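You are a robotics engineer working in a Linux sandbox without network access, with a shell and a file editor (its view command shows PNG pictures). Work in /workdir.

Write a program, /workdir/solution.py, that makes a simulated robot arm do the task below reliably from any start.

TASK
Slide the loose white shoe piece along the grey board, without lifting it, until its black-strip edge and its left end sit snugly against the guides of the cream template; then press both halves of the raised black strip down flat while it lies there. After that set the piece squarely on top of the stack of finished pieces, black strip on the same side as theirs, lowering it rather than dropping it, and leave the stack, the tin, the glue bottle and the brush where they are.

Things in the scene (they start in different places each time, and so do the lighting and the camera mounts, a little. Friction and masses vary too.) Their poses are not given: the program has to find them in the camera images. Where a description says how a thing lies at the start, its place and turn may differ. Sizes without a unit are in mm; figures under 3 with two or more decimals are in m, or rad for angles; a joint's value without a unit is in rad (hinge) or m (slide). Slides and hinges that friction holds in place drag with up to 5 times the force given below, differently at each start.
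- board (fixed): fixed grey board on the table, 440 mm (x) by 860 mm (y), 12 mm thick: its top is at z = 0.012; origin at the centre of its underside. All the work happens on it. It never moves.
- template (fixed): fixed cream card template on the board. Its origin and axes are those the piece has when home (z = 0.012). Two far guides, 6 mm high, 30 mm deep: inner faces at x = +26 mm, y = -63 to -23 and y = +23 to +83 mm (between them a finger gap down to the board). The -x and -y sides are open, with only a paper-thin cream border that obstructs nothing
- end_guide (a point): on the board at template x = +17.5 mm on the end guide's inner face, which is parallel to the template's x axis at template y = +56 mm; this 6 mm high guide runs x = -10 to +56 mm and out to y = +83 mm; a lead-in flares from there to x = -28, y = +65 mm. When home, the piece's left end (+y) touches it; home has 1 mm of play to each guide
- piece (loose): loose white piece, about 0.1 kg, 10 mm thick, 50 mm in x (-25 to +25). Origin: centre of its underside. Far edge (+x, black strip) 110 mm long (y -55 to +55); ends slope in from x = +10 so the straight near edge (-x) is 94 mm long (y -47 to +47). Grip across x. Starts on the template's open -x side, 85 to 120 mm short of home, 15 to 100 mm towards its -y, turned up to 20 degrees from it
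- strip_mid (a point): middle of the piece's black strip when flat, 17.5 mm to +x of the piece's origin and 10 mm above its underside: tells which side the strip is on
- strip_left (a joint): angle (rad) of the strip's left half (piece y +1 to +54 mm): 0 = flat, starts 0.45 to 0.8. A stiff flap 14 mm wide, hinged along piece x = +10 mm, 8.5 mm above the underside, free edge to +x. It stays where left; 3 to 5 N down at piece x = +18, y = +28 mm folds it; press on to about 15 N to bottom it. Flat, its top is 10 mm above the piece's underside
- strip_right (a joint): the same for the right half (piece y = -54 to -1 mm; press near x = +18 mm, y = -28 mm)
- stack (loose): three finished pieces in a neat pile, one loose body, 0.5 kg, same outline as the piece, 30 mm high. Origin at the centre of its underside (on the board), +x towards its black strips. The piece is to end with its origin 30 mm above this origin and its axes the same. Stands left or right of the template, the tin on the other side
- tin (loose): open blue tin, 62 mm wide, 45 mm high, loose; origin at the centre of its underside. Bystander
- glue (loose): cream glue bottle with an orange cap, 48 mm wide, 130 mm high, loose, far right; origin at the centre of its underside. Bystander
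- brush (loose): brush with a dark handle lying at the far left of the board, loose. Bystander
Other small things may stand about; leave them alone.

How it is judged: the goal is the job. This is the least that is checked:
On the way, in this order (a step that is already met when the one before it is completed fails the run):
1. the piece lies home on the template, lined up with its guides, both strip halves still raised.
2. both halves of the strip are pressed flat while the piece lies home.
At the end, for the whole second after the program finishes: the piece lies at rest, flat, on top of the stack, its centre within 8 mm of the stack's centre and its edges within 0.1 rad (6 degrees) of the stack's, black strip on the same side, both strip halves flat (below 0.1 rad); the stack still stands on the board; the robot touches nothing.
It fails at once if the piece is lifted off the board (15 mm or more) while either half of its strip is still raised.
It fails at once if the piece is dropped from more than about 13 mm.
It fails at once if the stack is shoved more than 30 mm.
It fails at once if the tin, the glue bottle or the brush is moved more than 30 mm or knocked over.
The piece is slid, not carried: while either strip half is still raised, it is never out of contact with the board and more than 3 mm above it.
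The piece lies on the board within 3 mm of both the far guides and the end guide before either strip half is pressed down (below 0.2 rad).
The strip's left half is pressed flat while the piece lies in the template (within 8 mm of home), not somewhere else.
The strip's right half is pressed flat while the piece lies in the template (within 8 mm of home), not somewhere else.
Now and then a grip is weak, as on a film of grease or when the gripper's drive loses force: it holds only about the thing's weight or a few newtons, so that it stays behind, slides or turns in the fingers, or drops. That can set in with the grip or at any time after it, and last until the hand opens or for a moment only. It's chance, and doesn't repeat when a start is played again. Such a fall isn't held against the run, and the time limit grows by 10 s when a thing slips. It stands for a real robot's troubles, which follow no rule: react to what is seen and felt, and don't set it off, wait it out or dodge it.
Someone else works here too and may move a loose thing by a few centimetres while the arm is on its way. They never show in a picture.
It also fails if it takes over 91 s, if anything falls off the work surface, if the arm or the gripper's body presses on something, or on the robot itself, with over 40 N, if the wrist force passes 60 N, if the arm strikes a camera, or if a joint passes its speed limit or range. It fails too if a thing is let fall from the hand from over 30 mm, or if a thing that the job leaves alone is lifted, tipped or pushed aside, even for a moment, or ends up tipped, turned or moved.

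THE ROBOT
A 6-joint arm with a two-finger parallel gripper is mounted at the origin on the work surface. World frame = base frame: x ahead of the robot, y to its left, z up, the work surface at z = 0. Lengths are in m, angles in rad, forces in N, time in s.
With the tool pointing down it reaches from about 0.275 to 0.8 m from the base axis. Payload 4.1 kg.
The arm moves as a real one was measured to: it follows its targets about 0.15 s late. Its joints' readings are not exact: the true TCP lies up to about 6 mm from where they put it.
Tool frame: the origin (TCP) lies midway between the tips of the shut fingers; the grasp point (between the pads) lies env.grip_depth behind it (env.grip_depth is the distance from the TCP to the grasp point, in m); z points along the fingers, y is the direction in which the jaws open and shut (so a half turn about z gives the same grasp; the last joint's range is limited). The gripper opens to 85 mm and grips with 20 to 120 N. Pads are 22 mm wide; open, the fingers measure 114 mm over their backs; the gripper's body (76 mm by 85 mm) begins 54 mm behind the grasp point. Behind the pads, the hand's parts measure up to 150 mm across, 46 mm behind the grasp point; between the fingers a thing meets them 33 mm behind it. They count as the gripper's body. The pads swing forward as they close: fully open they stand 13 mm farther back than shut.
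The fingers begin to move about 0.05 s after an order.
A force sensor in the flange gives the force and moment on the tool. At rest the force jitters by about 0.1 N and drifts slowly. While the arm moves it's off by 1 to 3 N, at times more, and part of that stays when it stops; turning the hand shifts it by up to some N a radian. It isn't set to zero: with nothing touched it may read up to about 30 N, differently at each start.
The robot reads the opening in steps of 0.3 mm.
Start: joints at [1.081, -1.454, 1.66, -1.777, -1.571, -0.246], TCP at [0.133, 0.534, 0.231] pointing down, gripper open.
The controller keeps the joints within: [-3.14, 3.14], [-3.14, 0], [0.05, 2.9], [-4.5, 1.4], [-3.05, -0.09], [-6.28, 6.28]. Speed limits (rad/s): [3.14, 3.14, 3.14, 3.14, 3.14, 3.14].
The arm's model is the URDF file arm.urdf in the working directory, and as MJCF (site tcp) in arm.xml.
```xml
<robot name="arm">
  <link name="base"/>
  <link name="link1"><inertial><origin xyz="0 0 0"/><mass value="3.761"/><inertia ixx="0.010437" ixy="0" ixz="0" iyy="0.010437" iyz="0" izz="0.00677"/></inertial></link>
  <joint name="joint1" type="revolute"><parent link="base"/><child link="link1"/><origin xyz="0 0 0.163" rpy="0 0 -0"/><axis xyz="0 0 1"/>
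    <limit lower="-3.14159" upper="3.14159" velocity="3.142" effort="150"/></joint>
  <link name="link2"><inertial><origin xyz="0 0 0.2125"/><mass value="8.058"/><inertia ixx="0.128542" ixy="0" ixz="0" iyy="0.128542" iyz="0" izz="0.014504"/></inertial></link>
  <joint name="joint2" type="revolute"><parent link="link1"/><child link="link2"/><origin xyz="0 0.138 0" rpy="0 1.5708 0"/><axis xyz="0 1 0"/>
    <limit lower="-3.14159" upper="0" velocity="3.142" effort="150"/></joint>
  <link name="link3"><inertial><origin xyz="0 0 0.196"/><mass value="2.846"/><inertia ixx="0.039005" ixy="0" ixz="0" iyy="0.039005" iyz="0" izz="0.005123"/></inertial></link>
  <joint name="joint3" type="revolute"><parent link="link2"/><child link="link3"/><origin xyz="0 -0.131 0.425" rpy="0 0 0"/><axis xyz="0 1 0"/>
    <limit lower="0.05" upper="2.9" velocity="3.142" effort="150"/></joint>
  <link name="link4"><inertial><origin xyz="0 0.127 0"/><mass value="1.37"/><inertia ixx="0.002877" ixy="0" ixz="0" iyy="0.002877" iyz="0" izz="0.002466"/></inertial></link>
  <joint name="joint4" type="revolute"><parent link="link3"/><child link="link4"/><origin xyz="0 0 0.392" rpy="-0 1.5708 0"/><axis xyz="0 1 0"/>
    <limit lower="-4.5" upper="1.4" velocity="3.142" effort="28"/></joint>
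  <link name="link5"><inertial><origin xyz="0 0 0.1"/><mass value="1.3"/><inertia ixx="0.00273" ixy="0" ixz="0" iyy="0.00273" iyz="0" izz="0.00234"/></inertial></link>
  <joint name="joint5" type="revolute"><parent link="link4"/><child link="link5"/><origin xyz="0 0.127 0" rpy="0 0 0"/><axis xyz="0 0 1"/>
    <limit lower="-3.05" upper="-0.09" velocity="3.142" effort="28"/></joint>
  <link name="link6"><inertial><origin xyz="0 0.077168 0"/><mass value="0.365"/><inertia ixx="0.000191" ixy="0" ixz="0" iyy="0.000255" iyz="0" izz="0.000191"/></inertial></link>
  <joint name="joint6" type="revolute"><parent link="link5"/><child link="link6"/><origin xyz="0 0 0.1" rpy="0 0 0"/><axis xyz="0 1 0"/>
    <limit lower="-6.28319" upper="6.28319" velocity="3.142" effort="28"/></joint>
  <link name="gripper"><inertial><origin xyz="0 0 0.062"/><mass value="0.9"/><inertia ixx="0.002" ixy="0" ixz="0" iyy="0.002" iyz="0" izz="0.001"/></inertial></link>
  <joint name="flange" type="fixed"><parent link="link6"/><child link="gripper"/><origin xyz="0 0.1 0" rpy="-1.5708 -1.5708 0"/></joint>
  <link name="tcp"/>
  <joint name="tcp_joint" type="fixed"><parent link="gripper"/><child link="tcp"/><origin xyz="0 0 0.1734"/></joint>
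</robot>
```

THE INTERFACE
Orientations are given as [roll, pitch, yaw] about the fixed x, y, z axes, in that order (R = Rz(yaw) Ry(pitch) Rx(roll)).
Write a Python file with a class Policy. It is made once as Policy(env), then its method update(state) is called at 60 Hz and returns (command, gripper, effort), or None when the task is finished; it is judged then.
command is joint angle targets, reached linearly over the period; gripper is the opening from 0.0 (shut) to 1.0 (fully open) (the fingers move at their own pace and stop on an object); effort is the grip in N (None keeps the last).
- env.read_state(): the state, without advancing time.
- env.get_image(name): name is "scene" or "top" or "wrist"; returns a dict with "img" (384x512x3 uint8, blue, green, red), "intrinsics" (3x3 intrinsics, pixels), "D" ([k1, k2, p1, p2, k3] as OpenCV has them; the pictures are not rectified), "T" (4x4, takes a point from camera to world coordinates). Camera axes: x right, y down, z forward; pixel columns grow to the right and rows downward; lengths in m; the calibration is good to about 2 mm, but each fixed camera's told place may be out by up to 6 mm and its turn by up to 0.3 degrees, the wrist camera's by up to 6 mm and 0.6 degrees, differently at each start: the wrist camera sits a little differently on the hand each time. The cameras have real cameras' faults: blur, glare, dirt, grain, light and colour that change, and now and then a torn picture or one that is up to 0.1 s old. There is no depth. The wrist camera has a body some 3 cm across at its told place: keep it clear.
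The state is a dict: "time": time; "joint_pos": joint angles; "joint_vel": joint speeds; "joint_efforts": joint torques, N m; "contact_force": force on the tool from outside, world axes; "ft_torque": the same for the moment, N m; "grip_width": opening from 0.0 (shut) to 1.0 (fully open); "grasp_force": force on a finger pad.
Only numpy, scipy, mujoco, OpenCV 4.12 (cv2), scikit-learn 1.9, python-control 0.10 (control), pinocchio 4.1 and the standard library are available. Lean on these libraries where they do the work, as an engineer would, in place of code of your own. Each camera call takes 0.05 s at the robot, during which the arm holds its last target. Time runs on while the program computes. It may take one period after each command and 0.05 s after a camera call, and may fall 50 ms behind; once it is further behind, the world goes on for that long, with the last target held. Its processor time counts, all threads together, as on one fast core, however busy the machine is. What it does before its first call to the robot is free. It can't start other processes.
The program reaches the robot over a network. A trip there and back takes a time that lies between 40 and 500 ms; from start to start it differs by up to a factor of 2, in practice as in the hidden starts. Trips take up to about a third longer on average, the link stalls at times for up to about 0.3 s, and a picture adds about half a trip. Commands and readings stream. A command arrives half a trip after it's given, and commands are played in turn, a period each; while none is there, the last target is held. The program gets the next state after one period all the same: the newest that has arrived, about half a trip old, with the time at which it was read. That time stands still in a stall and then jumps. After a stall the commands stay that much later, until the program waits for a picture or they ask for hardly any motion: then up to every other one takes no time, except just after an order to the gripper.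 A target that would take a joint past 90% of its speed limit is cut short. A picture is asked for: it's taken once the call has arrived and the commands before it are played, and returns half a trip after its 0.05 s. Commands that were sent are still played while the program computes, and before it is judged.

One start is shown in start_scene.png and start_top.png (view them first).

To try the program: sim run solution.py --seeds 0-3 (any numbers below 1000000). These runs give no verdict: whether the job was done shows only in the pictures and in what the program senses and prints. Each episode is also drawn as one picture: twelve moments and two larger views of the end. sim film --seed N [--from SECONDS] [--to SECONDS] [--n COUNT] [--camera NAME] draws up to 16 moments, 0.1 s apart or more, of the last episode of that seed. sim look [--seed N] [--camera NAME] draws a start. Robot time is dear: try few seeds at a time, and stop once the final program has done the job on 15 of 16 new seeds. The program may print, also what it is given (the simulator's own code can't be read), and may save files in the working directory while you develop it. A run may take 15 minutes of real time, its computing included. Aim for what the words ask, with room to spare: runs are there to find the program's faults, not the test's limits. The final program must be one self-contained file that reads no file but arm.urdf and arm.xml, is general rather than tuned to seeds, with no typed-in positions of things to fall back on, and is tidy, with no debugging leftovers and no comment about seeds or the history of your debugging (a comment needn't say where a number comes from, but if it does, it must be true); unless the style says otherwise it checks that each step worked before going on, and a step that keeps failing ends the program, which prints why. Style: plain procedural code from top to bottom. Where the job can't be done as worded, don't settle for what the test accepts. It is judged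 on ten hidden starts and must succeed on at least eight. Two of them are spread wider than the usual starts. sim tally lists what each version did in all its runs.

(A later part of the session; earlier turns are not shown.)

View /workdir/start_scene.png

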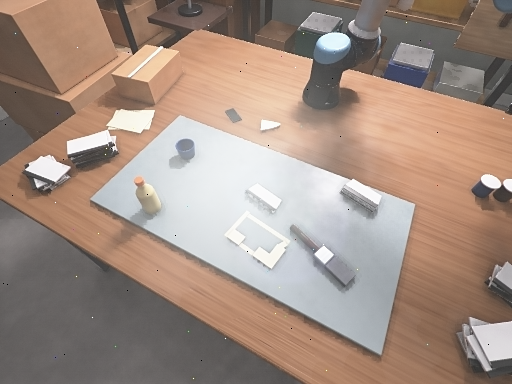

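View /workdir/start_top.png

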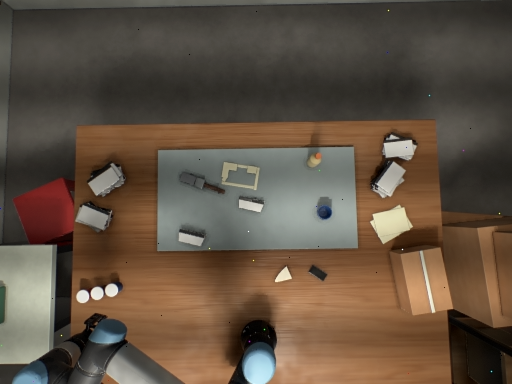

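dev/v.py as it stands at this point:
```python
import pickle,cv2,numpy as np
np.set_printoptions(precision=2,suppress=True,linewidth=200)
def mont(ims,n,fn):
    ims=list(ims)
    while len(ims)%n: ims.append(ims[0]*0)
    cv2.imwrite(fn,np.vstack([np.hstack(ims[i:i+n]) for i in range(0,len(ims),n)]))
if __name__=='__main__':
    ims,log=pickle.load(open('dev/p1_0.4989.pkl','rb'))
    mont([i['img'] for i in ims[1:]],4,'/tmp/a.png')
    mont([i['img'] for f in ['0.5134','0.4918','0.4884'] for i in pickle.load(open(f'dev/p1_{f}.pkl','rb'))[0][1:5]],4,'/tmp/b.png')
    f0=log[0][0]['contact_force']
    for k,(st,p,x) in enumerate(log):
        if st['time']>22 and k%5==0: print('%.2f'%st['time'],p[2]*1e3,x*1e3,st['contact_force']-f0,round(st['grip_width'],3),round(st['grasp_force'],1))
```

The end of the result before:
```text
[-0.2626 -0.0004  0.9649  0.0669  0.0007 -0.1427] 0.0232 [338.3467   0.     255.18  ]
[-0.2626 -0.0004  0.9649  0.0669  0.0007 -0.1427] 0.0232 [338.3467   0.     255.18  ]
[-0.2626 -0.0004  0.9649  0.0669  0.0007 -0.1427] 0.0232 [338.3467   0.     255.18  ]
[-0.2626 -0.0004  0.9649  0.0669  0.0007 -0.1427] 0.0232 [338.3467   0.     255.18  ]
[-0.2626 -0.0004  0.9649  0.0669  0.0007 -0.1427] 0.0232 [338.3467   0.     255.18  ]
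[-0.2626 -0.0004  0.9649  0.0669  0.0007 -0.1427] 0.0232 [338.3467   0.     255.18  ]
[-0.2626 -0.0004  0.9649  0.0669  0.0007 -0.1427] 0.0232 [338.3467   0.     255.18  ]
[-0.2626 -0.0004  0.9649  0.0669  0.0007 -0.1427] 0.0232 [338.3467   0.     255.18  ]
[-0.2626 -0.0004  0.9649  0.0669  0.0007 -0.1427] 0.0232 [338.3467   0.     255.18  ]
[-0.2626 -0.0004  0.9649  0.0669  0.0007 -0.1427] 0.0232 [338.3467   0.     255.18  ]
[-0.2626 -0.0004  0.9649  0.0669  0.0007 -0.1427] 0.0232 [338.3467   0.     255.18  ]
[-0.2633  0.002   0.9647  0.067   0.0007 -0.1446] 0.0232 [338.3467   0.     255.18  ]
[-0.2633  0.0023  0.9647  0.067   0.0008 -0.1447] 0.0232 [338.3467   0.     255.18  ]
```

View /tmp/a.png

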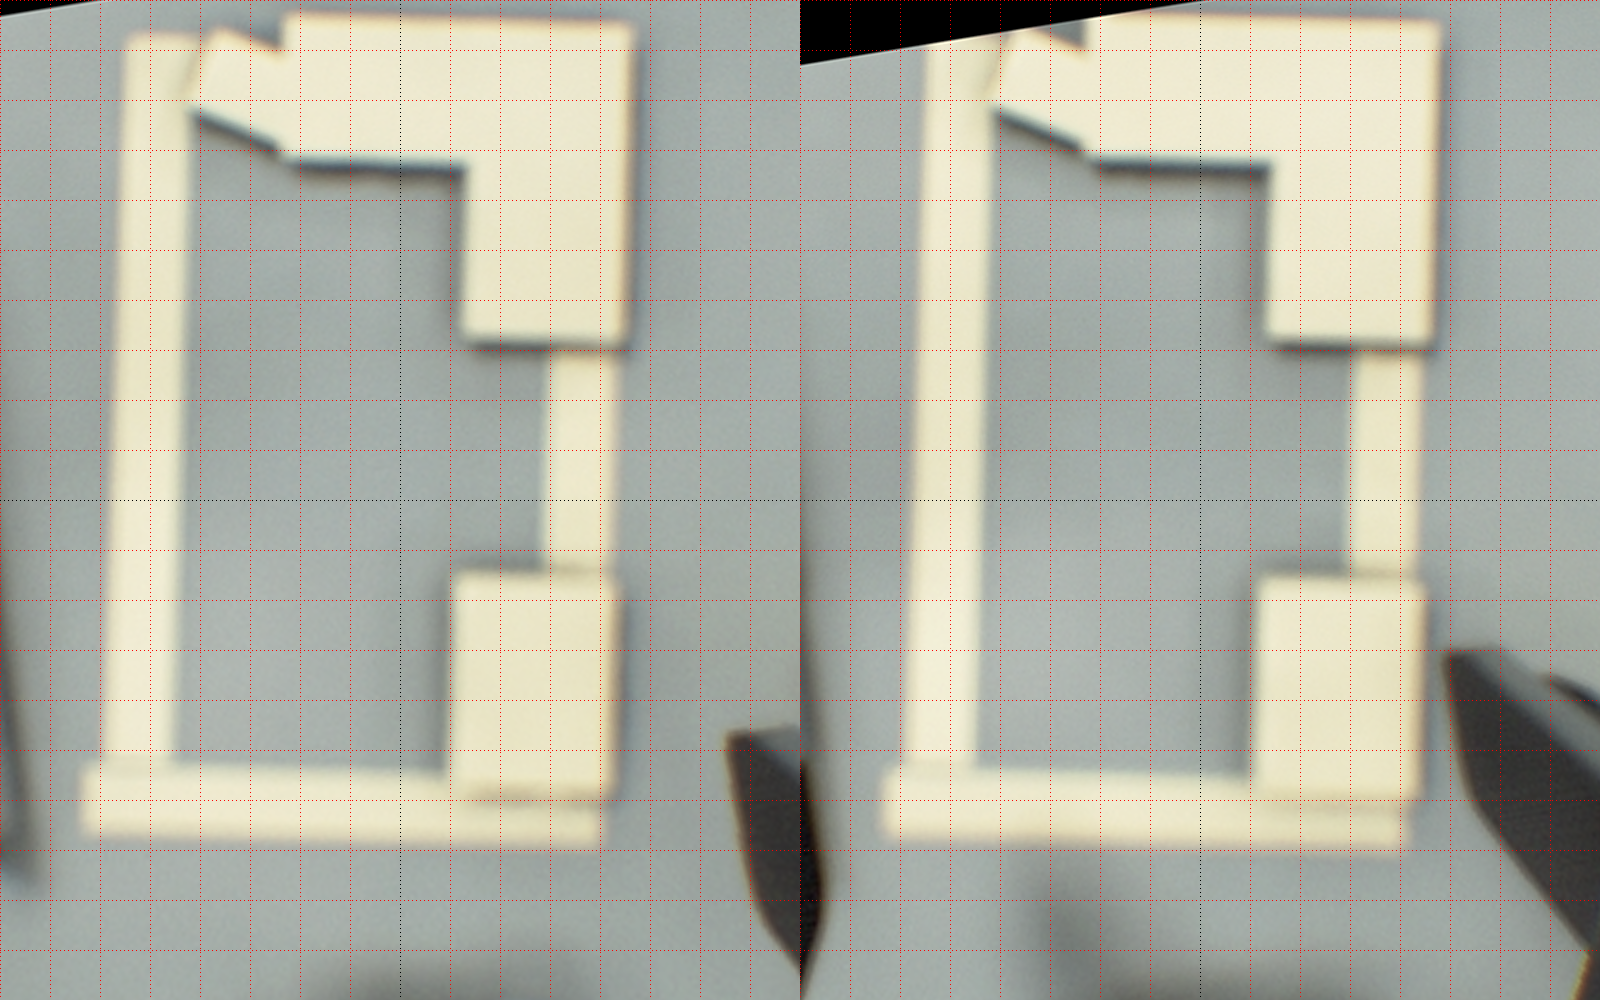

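```bash
cd /workdir; cat > dev/vis0.py <<'E'
import sys; sys.path.insert(0,'dev')
from v import *
from scipy.optimize import least_squares
from scipy.spatial.transform import Rotation as Rot
np.set_printoptions(precision=2)
E=[(56,25,56,81,6,6),(54,83,-8,83,6,6),(-8,56,24,56,6,6),(26,54,26,25,6,6),(28,23,42,23,6,6),(26,-25,26,-58,6,6),(56,-58,56,-25,6,6),(42,-23,28,-23,6,6),
 (-42,76,-42,-56,0,0),(-30,-56,-30,58,0,0),(-42,-72,50,-72,0,0),(22,-60,-26,-60,0,0),(44,18,44,-18,0,0),(56,-18,56,18,0,0),(-46,-62,-46,-70,0,0),(-32,80,-40,80,0,0),(54,-70,54,-66,0,0)]
def pts(E):
    P=[];N=[];W=[];I=[]
    for i,(a,b,c,d,z,w) in enumerate(E):
        L=np.hypot(c-a,d-b);n=int(L/3)+2
        P+=list(np.linspace([a,b,z],[c,d,z],n)/1e3);N+=[[(d-b)/L,(a-c)/L,0]]*n;W+=[w/1e3]*n;I+=[i]*n
    return map(np.array,(P,N,W,I))
P,N,W,I=pts(E)
def proj(v,X,m):
    M=np.eye(4);M[:3,:3]=Rot.from_rotvec(m[3:6]).as_matrix();M[:3,3]=m[:3]
    T=v['T']@M; c=(X-T[:3,3])@T[:3,:3]; u=c[:,:2]/c[:,2:]; u=u*(1+v['D'][0]*(u*u).sum(1))[:,None]
    K=v['intrinsics']; return u*K[0,0]*(1+m[6])+K[:2,2]
def place(p,X): return X@Rot.from_rotvec([0,0,p[3]]).as_matrix().T+p[:3]
def match(v,p,m,r,gam):
    g=cv2.GaussianBlur((v['img'][...,1].astype('f4')/255)**gam,(0,0),1)
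    u=proj(v,place(p,P),m); n=proj(v,place(p,P+N*1e-3),m)-u; t=proj(v,place(p,P+N[:,[1,0,2]]*[-1e-3,1e-3,0]),m)-u
    n2=t[:,::-1]*[1,-1]; n2/=np.linalg.norm(n2,axis=1)[:,None]; n2*=np.sign((n2*n).sum(1))[:,None]; sc=(n*n2).sum(1); n=n2
    wall=((proj(v,place(p,P-W[:,None]*[0,0,1]),m)-u)*n).sum(1)
    s=np.arange(-r-1,r+1.1,.5); S=(u[:,None]+s[None,:,None]*n[:,None]).astype('f4')
    pr=cv2.remap(g,S,None,cv2.INTER_LINEAR,borderValue=np.nan); d=pr[:,:-2]-pr[:,2:]
    k=np.argmax(np.nan_to_num(d[:,1:-1]),1)+1; ii=np.arange(len(k)); a,b,c=d[ii,k-1],d[ii,k],d[ii,k+1]
    off=s[k+1]+.25*(a-c)/(a-2*b+c-1e-9); ok=np.isfinite(d).all(1)&(b>=a)&(b>=c)&(b>.008)&(wall<1)
    return ok,u+n*off[:,None],n,sc
for f,idx,p0 in [('0.4989',[2,3,6,7,8,9],[.646,-.085,.012,-.18])]:
  ims,_=pickle.load(open(f'dev/p1_{f}.pkl','rb')); V=[ims[i] for i in idx]
  for gam,ff in ((1,1e-4),(2.2,1e-4),(1,.02)):
    x=np.r_[p0,np.zeros(8),np.zeros(len(E))]; x0=x.copy()
    for r in (14,10,6,4,3,3,3,3):
        M=[match(v,x[:4],x[4:11],r,gam) for v in V]
        def res(x,full=True):
            o=[((proj(v,place(x[:4],P+N*x[12:][I][:,None]/1e3),x[4:11])-u)*n).sum(1)[ok]+x[11] for v,(ok,u,n,sc) in zip(V,M)]
            return np.r_[np.concatenate(o),x[4:7]/.004,x[7:10]/.006,x[10]/ff,(x[2]-.012)/.003,x[12:20]*20,x[20:]*(.1 if r<7 else 20)] if full else o
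        x=least_squares(res,x,loss='soft_l1',f_scale=.5,x_scale='jac').x
    print(gam,'pose',x[:4]*1e3,'mount',x[4:11]*1e3,'bias',x[11]); print(x[12:])
    for o,(ok,*_) in zip(res(x,False),M): print(ok.sum(),np.median(abs(o)).round(2),np.array([np.median(o[I[ok]==i]) if (I[ok]==i).any() else np.nan for i in range(len(E))]))
E
python dev/vis0.py
```

```text
1 pose [ 636.32  -69.51   13.03 -193.49] mount [-17.45   0.81   3.82   0.32   2.35  14.1    0.  ] bias 0.05969330429373752
[ 0.    0.   -0.   -0.   -0.    0.   -0.   -0.   -0.02  0.68  3.69 -2.64  0.53  0.    0.   -1.5   0.  ]
25 0.47 [  nan   nan   nan   nan   nan   nan   nan   nan   nan   nan -0.15   nan -0.03   nan   nan -0.1    nan]
46 0.19 [  nan   nan   nan   nan  0.06   nan   nan   nan  0.41 -0.63  0.15  0.05   nan   nan   nan  0.03   nan]
46 0.34 [  nan   nan   nan   nan   nan   nan  0.35   nan -0.02  0.26 -0.28 -0.38   nan   nan   nan  0.03   nan]
41 0.4 [  nan   nan   nan   nan   nan   nan -1.33   nan -0.34  0.5   0.07 -0.06   nan   nan   nan   nan   nan]
36 0.61 [  nan   nan   nan   nan   nan   nan   nan   nan -0.22  0.19 -0.58  0.09   nan   nan   nan  0.01   nan]
22 1.13 [  nan   nan   nan   nan   nan   nan   nan   nan  0.86 -0.48  0.92  0.29   nan   nan   nan   nan   nan]
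2.2 pose [ 648.39  -79.33   11.8  -238.64] mount [  6.82  -2.29  -0.84  -0.27 -59.56  11.28   0.  ] bias 0.056481668350736654
[-0.   -0.   -0.    0.   -0.   -0.    0.   -0.   -0.69 -0.    1.04  1.39  2.05  0.    0.    0.   -2.23]
32 0.41 [  nan  0.08 -0.01   nan   nan   nan   nan   nan   nan   nan -0.08   nan -0.01   nan   nan   nan   nan]
24 0.28 [  nan   nan -0.37   nan   nan   nan -0.41   nan -0.49   nan   nan -0.07   nan   nan   nan   nan  0.02]
5 1.0 [ nan  nan  nan  nan  nan  nan 1.39  nan 0.41  nan  nan  nan  nan  nan  nan  nan  nan]
5 0.75 [  nan   nan   nan   nan   nan   nan -0.75   nan  0.32   nan -0.52  1.13   nan   nan   nan   nan   nan]
6 1.13 [ nan  nan  nan  nan  nan  nan  nan  nan 0.3   nan 0.74  nan  nan  nan  nan  nan  nan]
2 0.73 [  nan   nan   nan   nan   nan   nan   nan   nan -1.44   nan   nan  0.02   nan   nan   nan   nan   nan]
1 pose [ 658.86  -96.32   12.88 -161.12] mount [  56.84    4.92    6.05   16.74 -114.34  -53.73   -2.68] bias 0.7751876795165888
[-0.   -0.   -0.   -0.   -0.   -0.    0.    0.   -2.56  2.88  0.17 -1.76 -5.47 10.79  0.    0.    0.  ]
18 0.26 [  nan  0.16 -0.14   nan   nan   nan   nan   nan  4.98  0.32  1.92   nan   nan   nan   nan   nan   nan]
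26 0.46 [  nan  0.2  -0.07   nan   nan   nan -9.51   nan   nan   nan  0.32   nan   nan -1.04   nan   nan   nan]
26 0.72 [  nan  0.24 -2.04   nan   nan   nan   nan   nan   nan   nan  0.68   nan   nan   nan   nan   nan   nan]
75 0.31 [ 0.09 -0.15   nan  3.77   nan   nan   nan   nan -0.39 -0.33 -0.08   nan   nan  9.77   nan   nan   nan]
18 0.3 [  nan  0.05 -0.21   nan   nan   nan   nan   nan   nan   nan   nan  1.31 -0.09   nan   nan   nan   nan]
58 0.43 [  nan  0.21  0.47   nan   nan   nan   nan   nan  0.64  0.24 -1.02 -0.56   nan   nan   nan   nan   nan]
```

```bash
cd /workdir; sed -i 's/\[.646,-.085,.012,-.18\]/[.632,-.066,.012,-.185]/; s/(14,10,6,4,3,3,3,3)/(10,8,8,6,4,3,3,3,3)/' dev/vis0.py; python dev/vis0.py
```

```text
1 pose [ 628.72  -58.87   13.94 -193.74] mount [-4.02 -4.37  3.15  0.53 10.22  6.2   0.  ] bias 0.130246446080294
[-0.    0.02  0.    0.    0.02  0.    0.01  0.   -1.59  2.62  2.66 -2.35  0.01  0.95 -1.71 -0.56  2.05]
262 0.15 [ 0.15  0.04  0.25 -0.06  0.31 -0.15  0.14 -0.45  0.19 -0.08 -0.12  0.23  0.04  0.4   0.33 -0.02 -0.12]
244 0.19 [ 0.21 -0.32  0.23   nan  0.33   nan  0.26   nan  0.02 -0.03 -0.38  0.13 -0.11  0.22  0.34 -0.17 -0.27]
174 0.24 [ 0.49 -0.14 -0.64   nan -0.23   nan  0.46   nan  0.08  0.81   nan -0.18 -0.21  0.35  0.16  0.08 -0.24]
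125 0.22 [-0.34 -0.09   nan   nan -0.19   nan -0.44   nan  0.03   nan   nan   nan  0.16 -0.22  0.08   nan   nan]
152 0.24 [-0.43  0.19   nan   nan -0.64   nan -0.4    nan  0.07   nan  2.28 -0.01  0.   -0.77 -0.1  -0.2   1.11]
77 0.37 [  nan   nan   nan   nan -1.56   nan -0.01   nan -0.28   nan  4.19 -2.27 -0.28   nan -0.73   nan  1.  ]
2.2 pose [ 628.83  -58.77   13.91 -192.99] mount [-3.95 -4.19  3.09  0.93 10.43  5.06  0.  ] bias -0.16614342756081307
[-0.   -0.03 -0.01  0.   -0.01  0.    0.01  0.   -1.51  2.73  2.99 -2.31  0.01  1.05 -1.71 -0.67  2.08]
262 0.16 [ 0.08 -0.13  0.12 -0.07  0.18 -0.13  0.11 -0.52  0.11 -0.14 -0.1   0.19 -0.13  0.39  0.24 -0.23 -0.16]
247 0.17 [ 0.08 -0.33  0.21   nan  0.38   nan  0.16   nan -0.08 -0.04 -0.31  0.05 -0.24  0.2   0.09 -0.41 -0.55]
173 0.26 [ 0.41  0.21  0.05   nan  0.08   nan  0.34   nan  0.08  0.75   nan -0.12 -0.28  0.29  0.12  0.01 -0.37]
113 0.23 [-0.15  0.09   nan   nan  0.35   nan -0.29   nan -0.11   nan   nan   nan  0.32 -0.23  0.04   nan  0.04]
148 0.25 [-0.43  0.29   nan   nan -0.25   nan -0.24   nan  0.12   nan  1.81 -0.02  0.07 -0.82  0.03  0.06  0.94]
62 0.42 [  nan   nan   nan   nan  0.02   nan -0.19   nan -0.28   nan  4.81 -2.36 -0.45   nan -0.72   nan  0.31]
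1 pose [ 628.63  -58.84   13.82 -193.92] mount [-4.12 -4.32  2.85  1.07 10.48  6.17  2.42] bias 0.1239944998690523
[-0.    0.02  0.    0.    0.02  0.    0.01  0.   -1.63  2.68  2.53 -2.27 -0.02  0.98 -1.79 -0.61  1.74]
262 0.16 [ 0.18 -0.    0.18 -0.05  0.35 -0.04  0.2  -0.53  0.22 -0.08 -0.15  0.16 -0.    0.43  0.41  0.07 -0.38]
246 0.19 [ 0.28 -0.27  0.21   nan  0.34   nan  0.28   nan  0.04  0.04 -0.3   0.05 -0.15  0.37  0.14  0.02 -0.54]
171 0.23 [ 0.44 -0.19 -0.56   nan -0.29   nan  0.46   nan  0.11   nan   nan -0.11 -0.17  0.26  0.1   0.12   nan]
123 0.19 [-0.26 -0.01   nan   nan -0.24   nan -0.57   nan -0.02   nan   nan -0.06  0.37 -0.21 -0.09   nan   nan]
153 0.24 [-0.59  0.17   nan   nan -0.48   nan -0.35   nan  0.1    nan  3.09  0.04 -0.01 -0.77 -0.17 -0.35  0.9 ]
77 0.36 [  nan   nan   nan   nan -1.38   nan  0.03   nan -0.3    nan  3.15 -4.37 -0.31   nan -0.81   nan  0.38]
```

```bash
cd /workdir; cat > solution.py <<'E'
"""Slide the shoe piece into its template, press its strip flat and put it on the stack.

A pose is [x, y, z, yaw] in m and rad. A thing's pose is that of its origin. The hand always
points down and its yaw is the direction of the jaws, so it grips a piece of the same yaw.
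Steps that move the arm are generators which yield one command per period; job() runs them.
"""
from types import SimpleNamespace

import cv2
import mujoco
import numpy as np
from scipy.optimize import least_squares
from scipy.spatial.transform import Rotation

MM = 1e-3
DT = 1 / 60
DOWN = np.array([0.0, 0.0, -1.0])
BLUE, GREEN, RED = 0, 1, 2
TRIES = 4

BOARD_TOP = 12 * MM
BOARD_SIZE = np.array([440, 860]) * MM
PIECE_WIDTH = 50 * MM
PIECE_HEIGHT = 10 * MM
STACK_HEIGHT = 30 * MM
GUIDE_PLAY = 1 * MM

STROKE = 85 * MM
OPEN = 0.82                 # jaw opening that straddles the piece
EFFORT = 50.0
TIP_GAP = 1.5 * MM          # fingertips above the piece's underside while gripping
LEAD = 1.1 * MM             # how far a target may run ahead in contact, at about 25 N per mm
COLLISION = 30.0            # force that aborts a move

MODEL = mujoco.MjModel.from_xml_path("arm.xml")
DATA = mujoco.MjData(MODEL)
cv2.setNumThreads(1)

# Link to the robot, last command, and what has been calibrated: the wrist camera's correction
# and the reading of z at which the shut fingertips touch the board.
robot = SimpleNamespace()


class Failure(Exception):
    """A step could not be done; the message says why."""


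# ---------------------------------------------------------------- geometry

def wrap(angle):
    return (angle + np.pi) % (2 * np.pi) - np.pi


def turn(yaw):
    c, s = np.cos(yaw), np.sin(yaw)
    return np.array([[c, -s, 0], [s, c, 0], [0, 0, 1]])


def shifted(pose, x=0.0, y=0.0, z=0.0, yaw=0.0):
    """The pose that has these coordinates in the frame of `pose`."""
    return np.r_[pose[:3] + turn(pose[3]) @ [x, y, z], pose[3] + yaw]


def relative(pose, frame):
    """The coordinates of `pose` in `frame`."""
    return np.r_[(pose[:3] - frame[:3]) @ turn(frame[3]), wrap(pose[3] - frame[3])]


def at_height(pose, z):
    return np.array([pose[0], pose[1], z, pose[3]])


def forward_kinematics(joints):
    DATA.qpos[:] = joints
    mujoco.mj_kinematics(MODEL, DATA)
    return DATA.site_xpos[0].copy(), DATA.site_xmat[0].reshape(3, 3).copy()


def inverse_kinematics(pose, joints):
    wanted = turn(pose[3]) @ [[0, 1, 0], [1, 0, 0], [0, 0, -1]]
    jacobian = np.zeros((6, 6))
    for _ in range(20):
        position, axes = forward_kinematics(joints)
        error = np.r_[pose[:3] - position, Rotation.from_matrix(wanted @ axes.T).as_rotvec()]
        if np.abs(error).max() < 1e-6:
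            return joints
        mujoco.mj_comPos(MODEL, DATA)
        mujoco.mj_jacSite(MODEL, DATA, jacobian[:3], jacobian[3:], 0)
        joints = joints + np.linalg.solve(jacobian, error)
    raise Failure(f"the arm cannot reach {pose.round(3)}")


def tip_setback(width):
    """How far the fingertips stand behind the TCP at this jaw width: they swing on an arc."""
    link, offset = 57 * MM, 6 * MM
    return np.sqrt(link**2 - offset**2) - np.sqrt(link**2 - (width / 2 - offset)**2)


# ---------------------------------------------------------------- what things look like

def outline(edges):
    """Sample edges (x0, y0, x1, y1, height, wall below), in mm, with the bright side on the left."""
    rows = []
    for number, (x0, y0, x1, y1, z, wall) in enumerate(edges):
        length = np.hypot(x1 - x0, y1 - y0)
        for point in np.linspace([x0, y0, z], [x1, y1, z], int(length / 2) + 2):
            rows.append([*point * MM, (x1 - x0) / length, (y1 - y0) / length, 0, wall * MM, number])
    rows = np.array(rows)
    return dict(points=rows[:, :3], along=rows[:, 3:6], wall=rows[:, 6], edge=rows[:, 7].astype(int))


def piece_shape(height):
    """The white top and black strip of a piece or pile that is `height` mm high."""
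    return SimpleNamespace(
        top=height * MM, half_size=(34, 63), search_colour=BLUE, edge_colour=BLUE,
        patches=[(1.0, [(-25, -47), (10, -55), (10, 55), (-25, 47)]),
                 (-1.0, [(10, -55), (24, -55), (24, 55), (10, 55)])],
        **outline([(-25, 44, -25, -44, height, height), (10, -52, 10, 52, height, 0),
                   (7, 54.3, -22, 47.7, height, height), (-22, -47.7, 7, -54.3, height, height)]))


PIECE = piece_shape(10)
STACK = piece_shape(30)

# The guides are as described; the thin borders were measured in wrist pictures.
TEMPLATE = SimpleNamespace(
    top=3 * MM, half_size=(64, 91), search_colour=RED, edge_colour=GREEN,
    patches=[(1.0, [(26, 23), (56, 23), (56, 83), (-10, 83), (-28, 80), (-28, 65), (-10, 56), (26, 56)]),
             (1.0, [(26, -63), (56, -63), (56, -23), (26, -23)]),
             (1.0, [(-40, -63), (-28, -63), (-28, 80), (-40, 80)]),
             (1.0, [(-44, -75), (56, -75), (56, -63), (-44, -63)]),
             (1.0, [(44, -23), (56, -23), (56, 23), (44, 23)])],
    **outline([(56, 26, 56, 80, 6, 6), (53, 83, -7, 83, 6, 6), (-7, 56, 23, 56, 6, 6),
               (26, 53, 26, 26, 6, 6), (29, 23, 41, 23, 6, 6), (26, -26, 26, -58, 6, 6),
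               (56, -58, 56, -26, 6, 6), (41, -23, 29, -23, 6, 6),
               (-40.4, 76, -40.4, -58, 0, 0), (-27.4, -58, -27.4, 58, 0, 0),
               (-40, -74.8, 52, -74.8, 0, 0), (22, -62.4, -24, -62.4, 0, 0),
               (44, 18, 44, -18, 0, 0), (56.5, -18, 56.5, 18, 0, 0)]))


# ---------------------------------------------------------------- vision

def picture(name, holding=False):
    """A picture; one from the wrist also tells where the hand was and whether it held the piece."""
    shot = robot.env.get_image(name)
    view = SimpleNamespace(image=cv2.medianBlur(shot["img"], 3), K=np.array(shot["intrinsics"]),
                           D=np.array(shot["D"]), T=np.array(shot["T"]), hand=None)
    if name == "wrist":
        view.T = view.T @ robot.mount
        view.hand, view.width, view.holding = hand_pose(), jaw_width(), holding
    return view


def project(view, points, correction=np.eye(4)):
    camera = view.T @ correction
    local = (points - camera[:3, 3]) @ camera[:3, :3]
    x, y = local[..., 0] / local[..., 2], local[..., 1] / local[..., 2]
    k1, k2, p1, p2, k3 = view.D
    r2 = np.minimum(x * x + y * y, 2.0)
    radial = 1 + r2 * (k1 + r2 * (k2 + r2 * k3))
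    x, y = (x * radial + 2 * p1 * x * y + p2 * (r2 + 2 * x * x),
            y * radial + 2 * p2 * x * y + p1 * (r2 + 2 * y * y))
    return np.stack([view.K[0, 0] * x + view.K[0, 2], view.K[1, 1] * y + view.K[1, 2]], -1)


def visible(view, points, pixels):
    """Which points are in the picture and not behind the hand or the piece it holds."""
    rows, columns = view.image.shape[:2]
    seen = ((pixels > 3) & (pixels < [columns - 4, rows - 4])).all(-1)
    if view.hand is None:
        return seen
    eye = view.T[:3, 3]
    rays = points - eye
    tips = view.hand[2] + tip_setback(view.width)
    crossing = (eye + rays * (tips - eye[2]) / rays[..., 2:] - view.hand[:3]) @ turn(view.hand[3])
    across, ahead = np.abs(crossing[..., 0]), crossing[..., 1]
    seen &= (ahead > 16 * MM) | ((across < view.width / 2 - 3 * MM) & (ahead > -45 * MM))
    if view.holding:
        seen &= (ahead > 60 * MM) | (across > 31 * MM)
    return seen


def plan_view(view, grid, z):
    """The picture resampled onto a level grid at height z, and where it is valid."""
    points = np.dstack([grid, np.full(grid.shape[:2], z)])
    pixels = project(view, points).astype(np.float32)
    plan = cv2.remap(view.image, pixels, None, cv2.INTER_LINEAR).astype(np.float32)
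    return plan, visible(view, points, pixels)


def make_grid(centre, half_size, step):
    nx, ny = np.ceil(np.asarray(half_size) / step).astype(int)
    return centre[:2] + step * np.moveaxis(np.mgrid[-nx:nx + 1, -ny:ny + 1], 0, -1)


def stencil(shape, yaw, step):
    """The shape as seen from above at this yaw, on a grid of `step` centred on its origin."""
    spin = turn(yaw)[:2, :2]
    half = np.ceil(np.hypot(*shape.half_size) * MM / step).astype(int)
    canvas = np.full((2 * half + 1, 2 * half + 1), 128, np.uint8)
    box = np.array([(-1, -1), (1, -1), (1, 1), (-1, 1)]) * shape.half_size
    inside = np.zeros_like(canvas)
    for layer, shade, corners in [(inside, 1, box)] + [(canvas, 128 + 100 * v, c) for v, c in shape.patches]:
        cells = (np.array(corners) * MM @ spin.T / step + half)[:, ::-1]
        cv2.fillPoly(layer, [np.round(cells * 16).astype(np.int32)], shade, shift=4)
    canvas = cv2.GaussianBlur(canvas.astype(np.float32), (0, 0), 0.8)
    return (canvas - canvas[inside > 0].mean()) * inside, inside.astype(np.float32)


def correlate(views, shape, centre, reach, yaws, step, slack=0):
    """Normalised correlation with the shape around `centre`, averaged over the views.

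    Returns the poses tried and their scores. Views may disagree by `slack` cells.
    """
    stencils = [stencil(shape, yaw, step) for yaw in yaws]
    half = len(stencils[0][0]) // 2
    grid = make_grid(centre, np.add(reach, half * step) * np.ones(2), step)
    scores = 0.0
    for view in views:
        plan, seen = plan_view(view, grid, centre[2] + shape.top)
        plan = plan[..., shape.search_colour]
        ground = np.median(plan[seen]) if seen.any() else 0.0
        plan = np.where(seen, plan - ground, 0).astype(np.float32)
        maps = []
        for pattern, inside in stencils:
            total = cv2.matchTemplate(plan, inside, cv2.TM_CCORR)
            energy = cv2.matchTemplate(plan * plan, inside, cv2.TM_CCORR) - total**2 / inside.sum()
            spread = np.sqrt(np.maximum(energy, 0) + 9 * inside.sum()) * np.linalg.norm(pattern)
            score = np.maximum(cv2.matchTemplate(plan, pattern, cv2.TM_CCORR) / spread, 0)
            maps.append(cv2.dilate(score, np.ones((2 * slack + 1, 2 * slack + 1))))
        scores = scores + np.array(maps) / len(views)
    poses = np.empty(scores.shape + (4,))
    poses[..., :2] = grid[half:-half, half:-half]
    poses[..., 2] = centre[2]
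    poses[..., 3] = np.reshape(yaws, (-1, 1, 1))
    return poses.reshape(-1, 4), scores.ravel()


def match_edges(view, shape, pose, reach):
    """Find the shape's edges in the picture within `reach` pixels of where `pose` puts them."""
    spin = turn(pose[3]).T
    points = pose[:3] + shape.points @ spin
    pixels = project(view, points)
    tangent = project(view, points + MM * shape.along @ spin) - pixels
    normal = tangent[:, ::-1] * [-1, 1] / np.linalg.norm(tangent, axis=1, keepdims=True)
    wall = ((project(view, points + np.outer(shape.wall, DOWN)) - pixels) * normal).sum(1)
    usable = visible(view, points, pixels) & (wall < 1.5)    # a wall in view smears its top edge

    shade = cv2.GaussianBlur((view.image[..., shape.edge_colour] / np.float32(255))**2, (0, 0), 1.0)
    steps = np.arange(-reach - 1, reach + 1.1, 0.5)
    lines = (pixels[:, None] + steps[:, None] * normal[:, None]).astype(np.float32)
    profile = cv2.remap(shade, lines, None, cv2.INTER_LINEAR, borderMode=cv2.BORDER_REPLICATE)
    fall = profile[:, :-2] - profile[:, 2:]
    peak = fall[:, 1:-1].argmax(1) + 1
    before, best, after = (fall[np.arange(len(peak)), peak + k] for k in (-1, 0, 1))
    found = usable & (best >= np.maximum(before, after)) & (best > 0.015 * profile.max(1))
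    offset = steps[peak + 1] + 0.25 * (before - after) / np.minimum(before - 2 * best + after, -1e-9)
    return SimpleNamespace(view=view, usable=usable, found=found, points=shape.points[found],
                           pixels=(pixels + offset[:, None] * normal)[found], normal=normal[found])


def edge_errors(match, pose, correction=np.eye(4)):
    pixels = project(match.view, pose[:3] + match.points @ turn(pose[3]).T, correction)
    return ((pixels - match.pixels) * match.normal).sum(1)


def fit(view, shape, pose, z_play=0.1 * MM):
    """Refine a pose on the shape's edges. Returns the pose and the match, or None if unconvincing."""
    z = pose[2]
    for reach in (12, 7, 3):
        match = match_edges(view, shape, pose, reach)
        if len(match.points) < 20:
            return None
        pose = least_squares(lambda p: np.r_[edge_errors(match, p), (p[2] - z) / z_play], pose,
                             loss="cauchy", f_scale=reach / 5, x_scale=[MM, MM, MM, 0.02], max_nfev=12).x
    agreeing = np.abs(edge_errors(match, pose)) < 1.5
    along = np.abs(shape.along[match.found][agreeing])
    lengthwise, crosswise = (along[:, 1] > 0.7).sum(), (along[:, 0] > 0.7).sum()
    if agreeing.sum() < 0.6 * match.usable.sum() or lengthwise < 12 or crosswise < 7:
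        return None
    return pose, match


def locate(view, shape, guess, reach=45 * MM, spin=0.45, avoid=None, z_play=0.1 * MM):
    """Search near a guess, away from the pose `avoid`, then fit. Returns as fit() does."""
    yaws = guess[3] + np.arange(-spin, spin + 0.01, 0.075)
    poses, scores = correlate([view], shape, guess, reach, yaws, 2.5 * MM)
    if avoid is not None:
        scores = scores * (np.linalg.norm(poses[:, :2] - avoid[:2], axis=1) > 45 * MM)
    if scores.max() < 0.3:
        return None
    return fit(view, shape, poses[scores.argmax()], z_play)


def find_board(top):
    """The board's pose: a rectangle of its size that is less red than the wood around it."""
    step, margin = 10 * MM, 4
    grid = make_grid(top.T[:2, 3], (0.6, 0.8), step)
    plan, _ = plan_view(top, grid, BOARD_TOP)
    greyness = (plan[..., BLUE] - plan[..., RED]) / (plan.sum(2) + 30)
    pattern = np.pad(np.ones(np.round(BOARD_SIZE / step).astype(int) + 1, np.float32), margin)
    scores = cv2.matchTemplate(greyness, pattern, cv2.TM_CCOEFF_NORMED)
    if scores.max() < 0.4:
        raise Failure("the board is not visible from above")
    row, column = np.add(np.unravel_index(scores.argmax(), scores.shape), np.array(pattern.shape) // 2)
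    return np.r_[grid[row, column], BOARD_TOP, 0.0]


def find_things(views, board):
    """Rough poses of template, piece and stack from overview pictures, or None."""
    step, reach = 5 * MM, BOARD_SIZE / 2 - 15 * MM
    poses, scores = correlate(views, TEMPLATE, board, reach, np.arange(-0.7, 0.71, 0.1), step, slack=1)
    template, worst = poses[scores.argmax()], scores.max()

    start = shifted(template, -102 * MM, -57 * MM)
    poses, scores = correlate(views, PIECE, start, 80 * MM, start[3] + np.arange(-0.6, 0.61, 0.1), step, slack=1)
    piece, worst = poses[scores.argmax()], min(worst, scores.max())

    poses, scores = correlate(views, STACK, board, reach, np.arange(-0.9, 0.91, 0.15), step, slack=1)
    for other, distance in ((piece, 75 * MM), (template, 100 * MM)):
        scores = scores * (np.linalg.norm(poses[:, :2] - other[:2], axis=1) > distance)
    stack, worst = poses[scores.argmax()], min(worst, scores.max())
    return (template, piece, stack) if worst > 0.25 else None


def calibrate_wrist(matches, template):
    """Fit the camera's mount and the template's pose to views from different heights and yaws."""
    def correction(x):
        return np.block([[Rotation.from_rotvec(x[7:]).as_matrix(), x[4:7, None]], [np.zeros(3), 1]])

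    def errors(x):
        priors = np.r_[(x[2] - BOARD_TOP) / (3 * MM), x[4:7] / (3 * MM), x[7:] / 0.005]
        return np.concatenate([edge_errors(m, x[:4], correction(x)) for m in matches] + [priors])

    x = least_squares(errors, np.r_[template, np.zeros(6)], loss="soft_l1", f_scale=0.7,
                      x_scale="jac", max_nfev=25).x
    robot.mount = correction(x)
    return x[:4]


# ---------------------------------------------------------------- motion

def hand_pose():
    position, axes = forward_kinematics(robot.state["joint_pos"])
    return np.r_[position, np.arctan2(axes[1, 1], axes[0, 1])]


def jaw_width():
    return robot.state["grip_width"] * STROKE


def force():
    return np.array(robot.state["contact_force"])


def holds_piece():
    return abs(jaw_width() - PIECE_WIDTH) < 4 * MM


def command(pose):
    robot.target = np.array(pose, float)
    robot.joints = inverse_kinematics(robot.target, robot.joints)
    return robot.joints, robot.opening, EFFORT


def wait(seconds):
    for _ in range(round(seconds / DT)):
        yield command(robot.target)


def wait_until(condition, seconds):
    for _ in range(round(seconds / DT)):
        if condition():
            return True
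        yield command(robot.target)
    return False


def settle(tolerance=0.3 * MM):
    def arrived():
        error = relative(hand_pose(), robot.target)
        return np.linalg.norm(error[:3]) < tolerance and abs(error[3]) < 10 * tolerance
    yield from wait_until(arrived, 1.2)


def resting_force():
    readings = []
    for _ in range(6):
        yield command(robot.target)
        readings.append(force())
    return np.mean(readings, axis=0)


def path(goal, speed):
    """Poses along a smooth straight move from the last target, at this mean speed."""
    start = robot.target.copy()
    change = goal - start
    seconds = max(0.25 + np.linalg.norm(change[:3]) / speed, abs(change[3]) / 1.1)
    for u in np.linspace(0, 1, int(seconds / DT) + 1)[1:]:
        yield start + change * u**3 * (10 - 15 * u + 6 * u * u)


def move(goal, speed=0.25):
    """Move in a straight line. On a collision, back off upwards and return False."""
    zero = force()
    for pose in path(goal, speed):
        if np.linalg.norm(force() - zero) > COLLISION:
            robot.target[:3] = hand_pose()[:3] - 3 * MM * DOWN
            yield from wait(0.4)
            return False
        yield command(pose)
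    return True


def go(goal, speed=0.25):
    """Move through free space and come to rest."""
    if not (yield from move(goal, speed)):
        raise Failure("the hand ran into something")
    yield from settle()


def feel(direction, travel, threshold):
    """Creep along a direction until something pushes back, and stop there. True if it did.

    The target stays within LEAD of the arm, which bounds the force however late the readings are.
    """
    zero = yield from resting_force()
    start, advance, touched = robot.target.copy(), 0.0, False
    for _ in range(round((1.5 + travel / (2 * MM)) / DT)):
        gone = (hand_pose() - start)[:3] @ direction
        touched = (zero - force()) @ direction > threshold
        if touched or gone > travel:
            break
        advance = min(advance + 5 * MM * DT, gone + LEAD)
        yield command(start + np.r_[direction * advance, 0])
    robot.target = start + np.r_[direction * gone, 0]
    return touched


def open_jaws():
    robot.opening = OPEN
    yield from wait_until(lambda: jaw_width() > (OPEN - 0.03) * STROKE, 1.5)


# ---------------------------------------------------------------- steps of the job

def survey():
    """Find the things and calibrate the wrist camera. Returns board, template, piece and stack."""
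    robot.opening = OPEN
    views = [picture("top"), picture("scene")]
    board = find_board(views[0])
    yield from go(shifted(board, -15 * MM, 0, 0.31, -np.pi / 2), 0.4)
    for _ in range(TRIES):
        overview = picture("wrist")
        things = find_things(views + [overview], board)
        if things:
            break
        views = [picture("top"), picture("scene")]
    else:
        raise Failure("template, piece and stack are not all visible")
    template, piece, stack = things

    matches = []
    for stand in (robot.target, shifted(template, -20 * MM, -10 * MM, 0.17), shifted(template, -20 * MM, 0, 0.075)):
        if stand is not robot.target:
            yield from go(stand)
        for _ in range(2):
            result = locate(picture("wrist"), TEMPLATE, template, 25 * MM, 0.15, z_play=5 * MM)
            if result:
                template = at_height(result[0], BOARD_TOP)
                matches.append(result[1])
                break
    if len(matches) < 2:
        raise Failure("the wrist camera cannot make out the template")
    template = calibrate_wrist(matches, template)
    return board, template, at_height(piece, template[2]), at_height(stack, template[2])


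def look_at_piece(guess, avoid=None):
    """Look closely at the piece with the hand empty. Returns its pose, or None, and the picture."""
    robot.opening = OPEN
    for _ in range(TRIES):
        yield from go(shifted(guess, 0, -18 * MM, 42 * MM))
        view = picture("wrist")
        result = locate(view, PIECE, guess, avoid=avoid)
        if result:
            moved = np.linalg.norm(result[0][:2] - guess[:2])
            guess = result[0]
            if moved < 15 * MM:
                return guess, view
    return None, view


def search_for_piece(template, stack):
    """Look around from higher up for a piece that is not where it was. Returns its rough pose."""
    robot.opening = OPEN
    spot = at_height(robot.target, template[2])
    yield from go(at_height(spot, 0.18))
    for shift in (0, -50 * MM, 50 * MM):
        yield from go(shifted(at_height(spot, 0.18), 0, shift - 20 * MM))
        view = picture("wrist")
        for support, avoid in ((0, stack), (STACK_HEIGHT, None)):
            result = locate(view, PIECE, shifted(spot, z=support), 0.12, np.pi, avoid, z_play=5 * MM)
            if result and abs(result[0][2] - spot[2] - support) < 7 * MM:
                piece = at_height(result[0], spot[2] + support)
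                piece[3] = wrap(piece[3])
                return piece
    raise Failure("the piece is lost or does not lie face up")


def find_piece(guess, template, stack):
    """The piece's exact pose, and the picture that shows it."""
    on_board = guess[2] < template[2] + STACK_HEIGHT / 2
    piece, view = yield from look_at_piece(guess, stack if on_board else None)
    if piece is None:
        piece, view = yield from look_at_piece((yield from search_for_piece(template, stack)))
    if piece is None:
        raise Failure("the wrist camera cannot make out the piece")
    return piece, view


def grip(piece, support=0.0):
    """Grip the piece across its middle; it lies `support` above the board. True if it is held."""
    yield from move(at_height(piece, robot.target[2]))
    if robot.floor is None:
        setback = tip_setback(jaw_width())
        yield from go(at_height(piece, BOARD_TOP - setback + 8 * MM), 0.06)
        if not (yield from feel(DOWN, 16 * MM, 6.0)):
            raise Failure("the fingers did not find the board")
        robot.floor = robot.target[2] + setback
    if not (yield from move(at_height(piece, robot.floor + support + TIP_GAP - tip_setback(PIECE_WIDTH)), 0.06)):
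        return False
    yield from settle()
    robot.unloaded = yield from resting_force()
    robot.opening = 0.0
    yield from wait_until(lambda: jaw_width() < PIECE_WIDTH + 2 * MM, 1.5)
    yield from wait(0.3)
    return holds_piece()


def let_go():
    yield from open_jaws()
    yield from move(shifted(robot.target, z=35 * MM))


def piece_in_hand(z):
    """Where the held piece sits relative to the hand, its underside being at z, or None."""
    for _ in range(2):
        view = picture("wrist")
        result = holds_piece() and locate(view, PIECE, at_height(view.hand, z), 20 * MM, 0.075)
        if result:
            return relative(result[0], view.hand)
    return None


def hand_for(piece, held, z):
    """The hand's pose at height z that puts the piece, held like this, at the given pose."""
    return at_height(shifted(shifted(piece, yaw=-held[3]), -held[0], -held[1]), z)


def slide(goal, speed):
    """Slide the held piece, leaning lightly on it so that it stays on the board."""
    level = z = robot.target[2]
    for pose in path(goal, speed):
        load = force() - robot.unloaded
        if np.linalg.norm(load) > COLLISION:
            robot.target[:2] = hand_pose()[:2]
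            return False
        z = np.clip(z + (load[2] - 4.0) * 0.07 * MM * DT, level - 0.8 * MM, level + 1.5 * MM)
        yield command(at_height(pose, z))
    yield from settle(0.6 * MM)
    return holds_piece()


def slide_into_guides(piece, template):
    """Slide the gripped piece up to the guides and against them. Returns where it should now be."""
    short = 3 * MM
    x, y = relative(piece, template)[:2]
    # The far finger only fits its gap on a straight run in, so line up outside first.
    stops = [shifted(template, -30 * MM, -short)] if x < -30 * MM or y < -8 * MM else []
    if x < -55 * MM and y > -short:
        stops.insert(0, shifted(template, x, -short))
    held = relative(piece, robot.target) * [0, 1, 0, 0]
    for stop in stops + [shifted(template, -short, -short)]:
        if not (yield from slide(hand_for(stop, held, robot.target[2]), 0.07)):
            return robot.target
        held = piece_in_hand(template[2])
        if held is None or abs(held[1]) > 6 * MM or abs(held[3]) > 0.05:
            print("the piece slipped while sliding")
            return robot.target if held is None else shifted(robot.target, *held)
    yield from slide(hand_for(shifted(template, -short / 2, -short / 2), held, robot.target[2]), 0.07)
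    for axis in turn(template[3]).T[:2]:
        yield from feel(axis, short + 2 * GUIDE_PLAY, 7.0)
        robot.target[:3] -= 0.3 * MM * axis
        yield from wait(0.35)
    return template


def bring_home(piece, template, stack):
    """Slide the piece until the camera shows it snug against the guides. Returns its pose."""
    for attempt in range(TRIES + 1):
        piece, view = yield from find_piece(at_height(piece, template[2]), template, stack)
        seen = fit(view, TEMPLATE, template)
        x, y, _, yaw = relative(piece, seen[0] if seen else template)
        far_gap, end_gap = GUIDE_PLAY - x + 55 * MM * abs(yaw), GUIDE_PLAY - y
        print(f"gaps to the guides: far {far_gap / MM:.1f} mm, end {end_gap / MM:.1f} mm")
        if max(abs(far_gap), abs(end_gap)) < 1.8 * MM:
            return piece
        if attempt < TRIES:
            if (yield from grip(piece)):
                piece = yield from slide_into_guides(piece, template)
            yield from let_go()
    raise Failure("the piece would not seat against the guides")


def press_half(piece, side):
    """Fold one half of the strip (side +1 left, -1 right) with the shut fingers. True if flat."""
    def over_flap(height):
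        # Follow the arc of the flap's free edge, so that friction does not drag the piece back.
        rise = np.clip(height - 8.5 * MM, 0, 11.5 * MM)
        x = 6.5 * MM + np.sqrt((14.1 * MM)**2 - rise**2)
        return at_height(shifted(piece, x, side * 28 * MM), robot.floor + height)

    robot.opening = 0.0
    height = 23 * MM
    yield from move(at_height(over_flap(height), robot.floor + 32 * MM))
    yield from wait_until(lambda: jaw_width() < 2 * MM, 1.5)
    yield from go(over_flap(height))
    zero = yield from resting_force()
    bottomed = 0.0
    for _ in range(round(4.5 / DT)):
        reached, load = hand_pose()[2] - robot.floor, force()[2] - zero[2]
        flat = reached < PIECE_HEIGHT + 0.7 * MM
        bottomed += DT * (flat and load > 15.0)
        if bottomed > 0.25 or load > 35.0:
            break
        height = max(height - 9 * MM * DT, min(reached - LEAD, PIECE_HEIGHT + 0.5 * MM))
        yield command(over_flap(height))
    print(f"strip pressed to {reached / MM:.1f} mm with {load:.0f} N")
    for pose in path(shifted(robot.target, z=22 * MM), 0.1):
        yield command(pose)
    return flat and load > 12.0 and reached > PIECE_HEIGHT - 2 * MM


def carry(goal, speed=0.2):
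    """Move with the piece in the hand. False as soon as it is gone."""
    for pose in path(goal, speed):
        if not holds_piece():
            return False
        yield command(pose)
    return holds_piece()


def sight_stack(stack):
    """Hold the piece a little to the right of the stack and measure the stack's left end."""
    for shift in (0, 0, 30 * MM, -30 * MM, -55 * MM):
        guess = shifted(stack, y=shift)
        if not (yield from carry(at_height(shifted(guess, y=-36 * MM), robot.target[2]))):
            return None
        yield from settle()
        view = picture("wrist", holding=True)
        result = locate(view, STACK, guess)
        if result:
            return result[0]
    raise Failure("the stack is not where it was")


def set_on_stack(piece, stack, board, board_z):
    """Carry the gripped piece to the stack and lower it. Returns (stack's pose, it was set down)."""
    resting = robot.floor + STACK_HEIGHT + TIP_GAP - tip_setback(PIECE_WIDTH)
    cruise = resting + 15 * MM
    stops = [at_height(robot.target, cruise)]
    if np.linalg.norm(piece[:2] - stack[:2]) > 0.1:
        # Cross on the near half of the board, clear of the tall bottle that stands on the far half.
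        lane = min(piece[0], stack[0], board[0] - 40 * MM)
        stops += [np.array([lane, y, cruise, stack[3]]) for y in (piece[1], stack[1] - 36 * MM)]
    for stop in stops:
        if not (yield from carry(stop)):
            return stack, False
    sighted = yield from sight_stack(stack)
    if sighted is None:
        return stack, False
    stack = sighted
    held = piece_in_hand(board_z + STACK_HEIGHT + cruise - resting)
    if held is None:
        if not holds_piece():
            return stack, False
        held = np.zeros(4)
    for z in (cruise, resting + 5 * MM):
        if not (yield from carry(hand_for(stack, held, z), 0.1)):
            return stack, False
    yield from settle()
    yield from feel(DOWN, 8 * MM, 5.0)
    if robot.target[2] > resting + 2 * MM:
        # A piece that hangs askew touches early; a firmer push levels it.
        yield from feel(DOWN, robot.target[2] - resting, 14.0)
    yield from wait(0.3)
    return stack, holds_piece()


def job():
    board, template, piece, stack = yield from survey()

    for side, name in ((1, "left"), (-1, "right")):
        for _ in range(TRIES):
            piece = yield from bring_home(piece, template, stack)
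            if (yield from press_half(piece, side)):
                break
        else:
            raise Failure(f"the {name} half of the strip would not go flat")

    for attempt in range(TRIES + 1):
        piece, _ = yield from find_piece(piece, template, stack)
        x, y, z, yaw = relative(piece, stack)
        on_stack = z > STACK_HEIGHT / 2
        if on_stack and np.hypot(x, y) < 4 * MM and abs(yaw) < 0.05:
            print(f"done: the piece lies {np.hypot(x, y) / MM:.1f} mm and {abs(yaw):.3f} rad from the stack's pose")
            return
        if attempt == TRIES:
            raise Failure("the piece would not lie squarely on the stack")
        if (yield from grip(piece, STACK_HEIGHT * on_stack)):
            stack, placed = yield from set_on_stack(piece, stack, board, template[2])
            if placed:
                yield from let_go()
                piece = shifted(stack, z=STACK_HEIGHT)
            else:
                print("the piece slipped out of the fingers")
                piece = yield from search_for_piece(template, stack)
        else:
            yield from let_go()


class Policy:
    def __init__(self, env):
        robot.env, robot.state = env, env.read_state()
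        robot.joints, robot.target = np.array(robot.state["joint_pos"]), hand_pose()
        robot.opening, robot.mount, robot.floor = 1.0, np.eye(4), None
        self.steps = job()

    def update(self, state):
        robot.state = state
        try:
            return next(self.steps, None)
        except Failure as reason:
            print(f"stopped: {reason}")
            return None
E
cat > dev/off1.py <<'E'
import sys,time; sys.path[:0]=['dev','.']
from v import *
import solution as S
from types import SimpleNamespace as NS
np.set_printoptions(precision=4)
def view(im):
    S.robot.env=NS(get_image=lambda n:im); S.robot.state=im['st']; S.robot.mount=np.eye(4)
    return S.picture(im['name'])
for f in ['0.4989','0.5134','0.4918','0.4884']:
    ims,_=pickle.load(open(f'dev/p1_{f}.pkl','rb')); V=[view(i) for i in ims]
    t=time.process_time(); b=S.find_board(V[0]); th=S.find_things(V[:3],b); print(b,th,time.process_time()-t)
    for v in V[2:4]+V[6:10]:
        t=time.process_time()
        r=[S.locate(v,sh,g,z_play=.005) for sh,g in zip((S.TEMPLATE,S.PIECE,S.STACK),th)]
        print([(x[0],int(x[1].usable.sum()),int(x[1].found.sum())) if x else None for x in r],round(time.process_time()-t,2))
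E
python dev/off1.py
```

```bash
cd /workdir; mkdir -p dev/tops; for s in $(seq 0 63); do p=$(sim look --seed $s --camera top | sed 's/picture: //'); mv $p dev/tops/$s.png; done; rm -f pics/look_*
```

```text
[0.5989 0.0052 0.012  0.    ] (array([ 0.6289, -0.0598,  0.012 , -0.2   ]), array([ 0.5376, -0.0654,  0.012 , -0.    ]), array([ 0.6239, -0.2198,  0.012 , -0.3   ])) 0.098850726
[(array([ 0.6254, -0.0576,  0.0167, -0.1909]), 366, 366), (array([ 0.5299, -0.0628,  0.0083, -0.0316]), 132, 132), (array([ 0.6188, -0.2201,  0.012 , -0.2473]), 70, 70)] 0.1
[(array([ 0.6291, -0.0622,  0.0176, -0.188 ]), 354, 354), (array([ 0.5344, -0.068 ,  0.0108, -0.0325]), 132, 132), None] 0.1
[(array([ 0.63  , -0.0625,  0.018 , -0.189 ]), 346, 346), (array([ 0.5338, -0.0677,  0.0108, -0.0334]), 109, 109), None] 0.09
[(array([ 0.6307, -0.0626,  0.0181, -0.1868]), 322, 322), (array([ 0.5344, -0.0676,  0.0118, -0.0295]), 93, 93), None] 0.09
[(array([ 0.6303, -0.0625,  0.017 , -0.1888]), 250, 250), (array([ 0.5359, -0.0677,  0.0127, -0.0341]), 132, 132), None] 0.09
[(array([ 0.6309, -0.0639,  0.0164, -0.1904]), 140, 140), (array([ 0.5365, -0.0675,  0.0137, -0.0286]), 132, 132), None] 0.09
[ 0.5934 -0.0058  0.012   0.    ] (array([ 0.5734, -0.0208,  0.012 ,  0.1   ]), array([ 0.4976, -0.0927,  0.012 , -0.    ]), array([ 0.5334, -0.2408,  0.012 , -0.3   ])) 0.07843068000000009
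[(array([ 0.5747, -0.0165,  0.0155,  0.112 ]), 387, 387), (array([ 0.4905, -0.0941,  0.0047,  0.0193]), 132, 132), (array([ 0.5234, -0.2331,  0.0105, -0.1269]), 116, 116)] 0.1
[(array([ 0.5759, -0.0185,  0.0164,  0.111 ]), 387, 387), (array([ 0.4922, -0.0966,  0.0062,  0.0181]), 121, 121), None] 0.1
[0.5918 0.0051 0.012  0.    ] (array([0.6918, 0.0201, 0.012 , 0.1   ]), array([ 0.601 , -0.0118,  0.012 ,  0.4   ]), array([ 0.4368, -0.2599,  0.012 , -0.3   ])) 0.07579578899999984
[(array([0.6928, 0.0214, 0.0169, 0.1098]), 166, 166), (array([ 0.5999, -0.0115,  0.0054,  0.4043]), 132, 132), None] 0.1
[(array([0.6933, 0.0257, 0.0186, 0.1096]), 265, 265), (array([ 0.6015, -0.0074,  0.0099,  0.4035]), 132, 132), None] 0.09
[ 0.5884 -0.0024  0.012   0.    ] (array([ 0.5734, -0.0674,  0.012 , -0.2   ]), array([ 0.4571, -0.068 ,  0.012 , -0.5   ]), array([0.5134, 0.2076, 0.012 , 0.    ])) 0.07402772600000018
[(array([ 0.5764, -0.0625,  0.0131, -0.1881]), 387, 387), (array([ 0.4569, -0.0622,  0.002 , -0.4486]), 132, 132), (array([0.5138, 0.2118, 0.0099, 0.0024]), 116, 116)] 0.1
[(array([ 0.5849, -0.063 ,  0.0133, -0.1898]), 387, 387), (array([ 0.4656, -0.0634,  0.0017, -0.4461]), 132, 132), None] 0.09
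```

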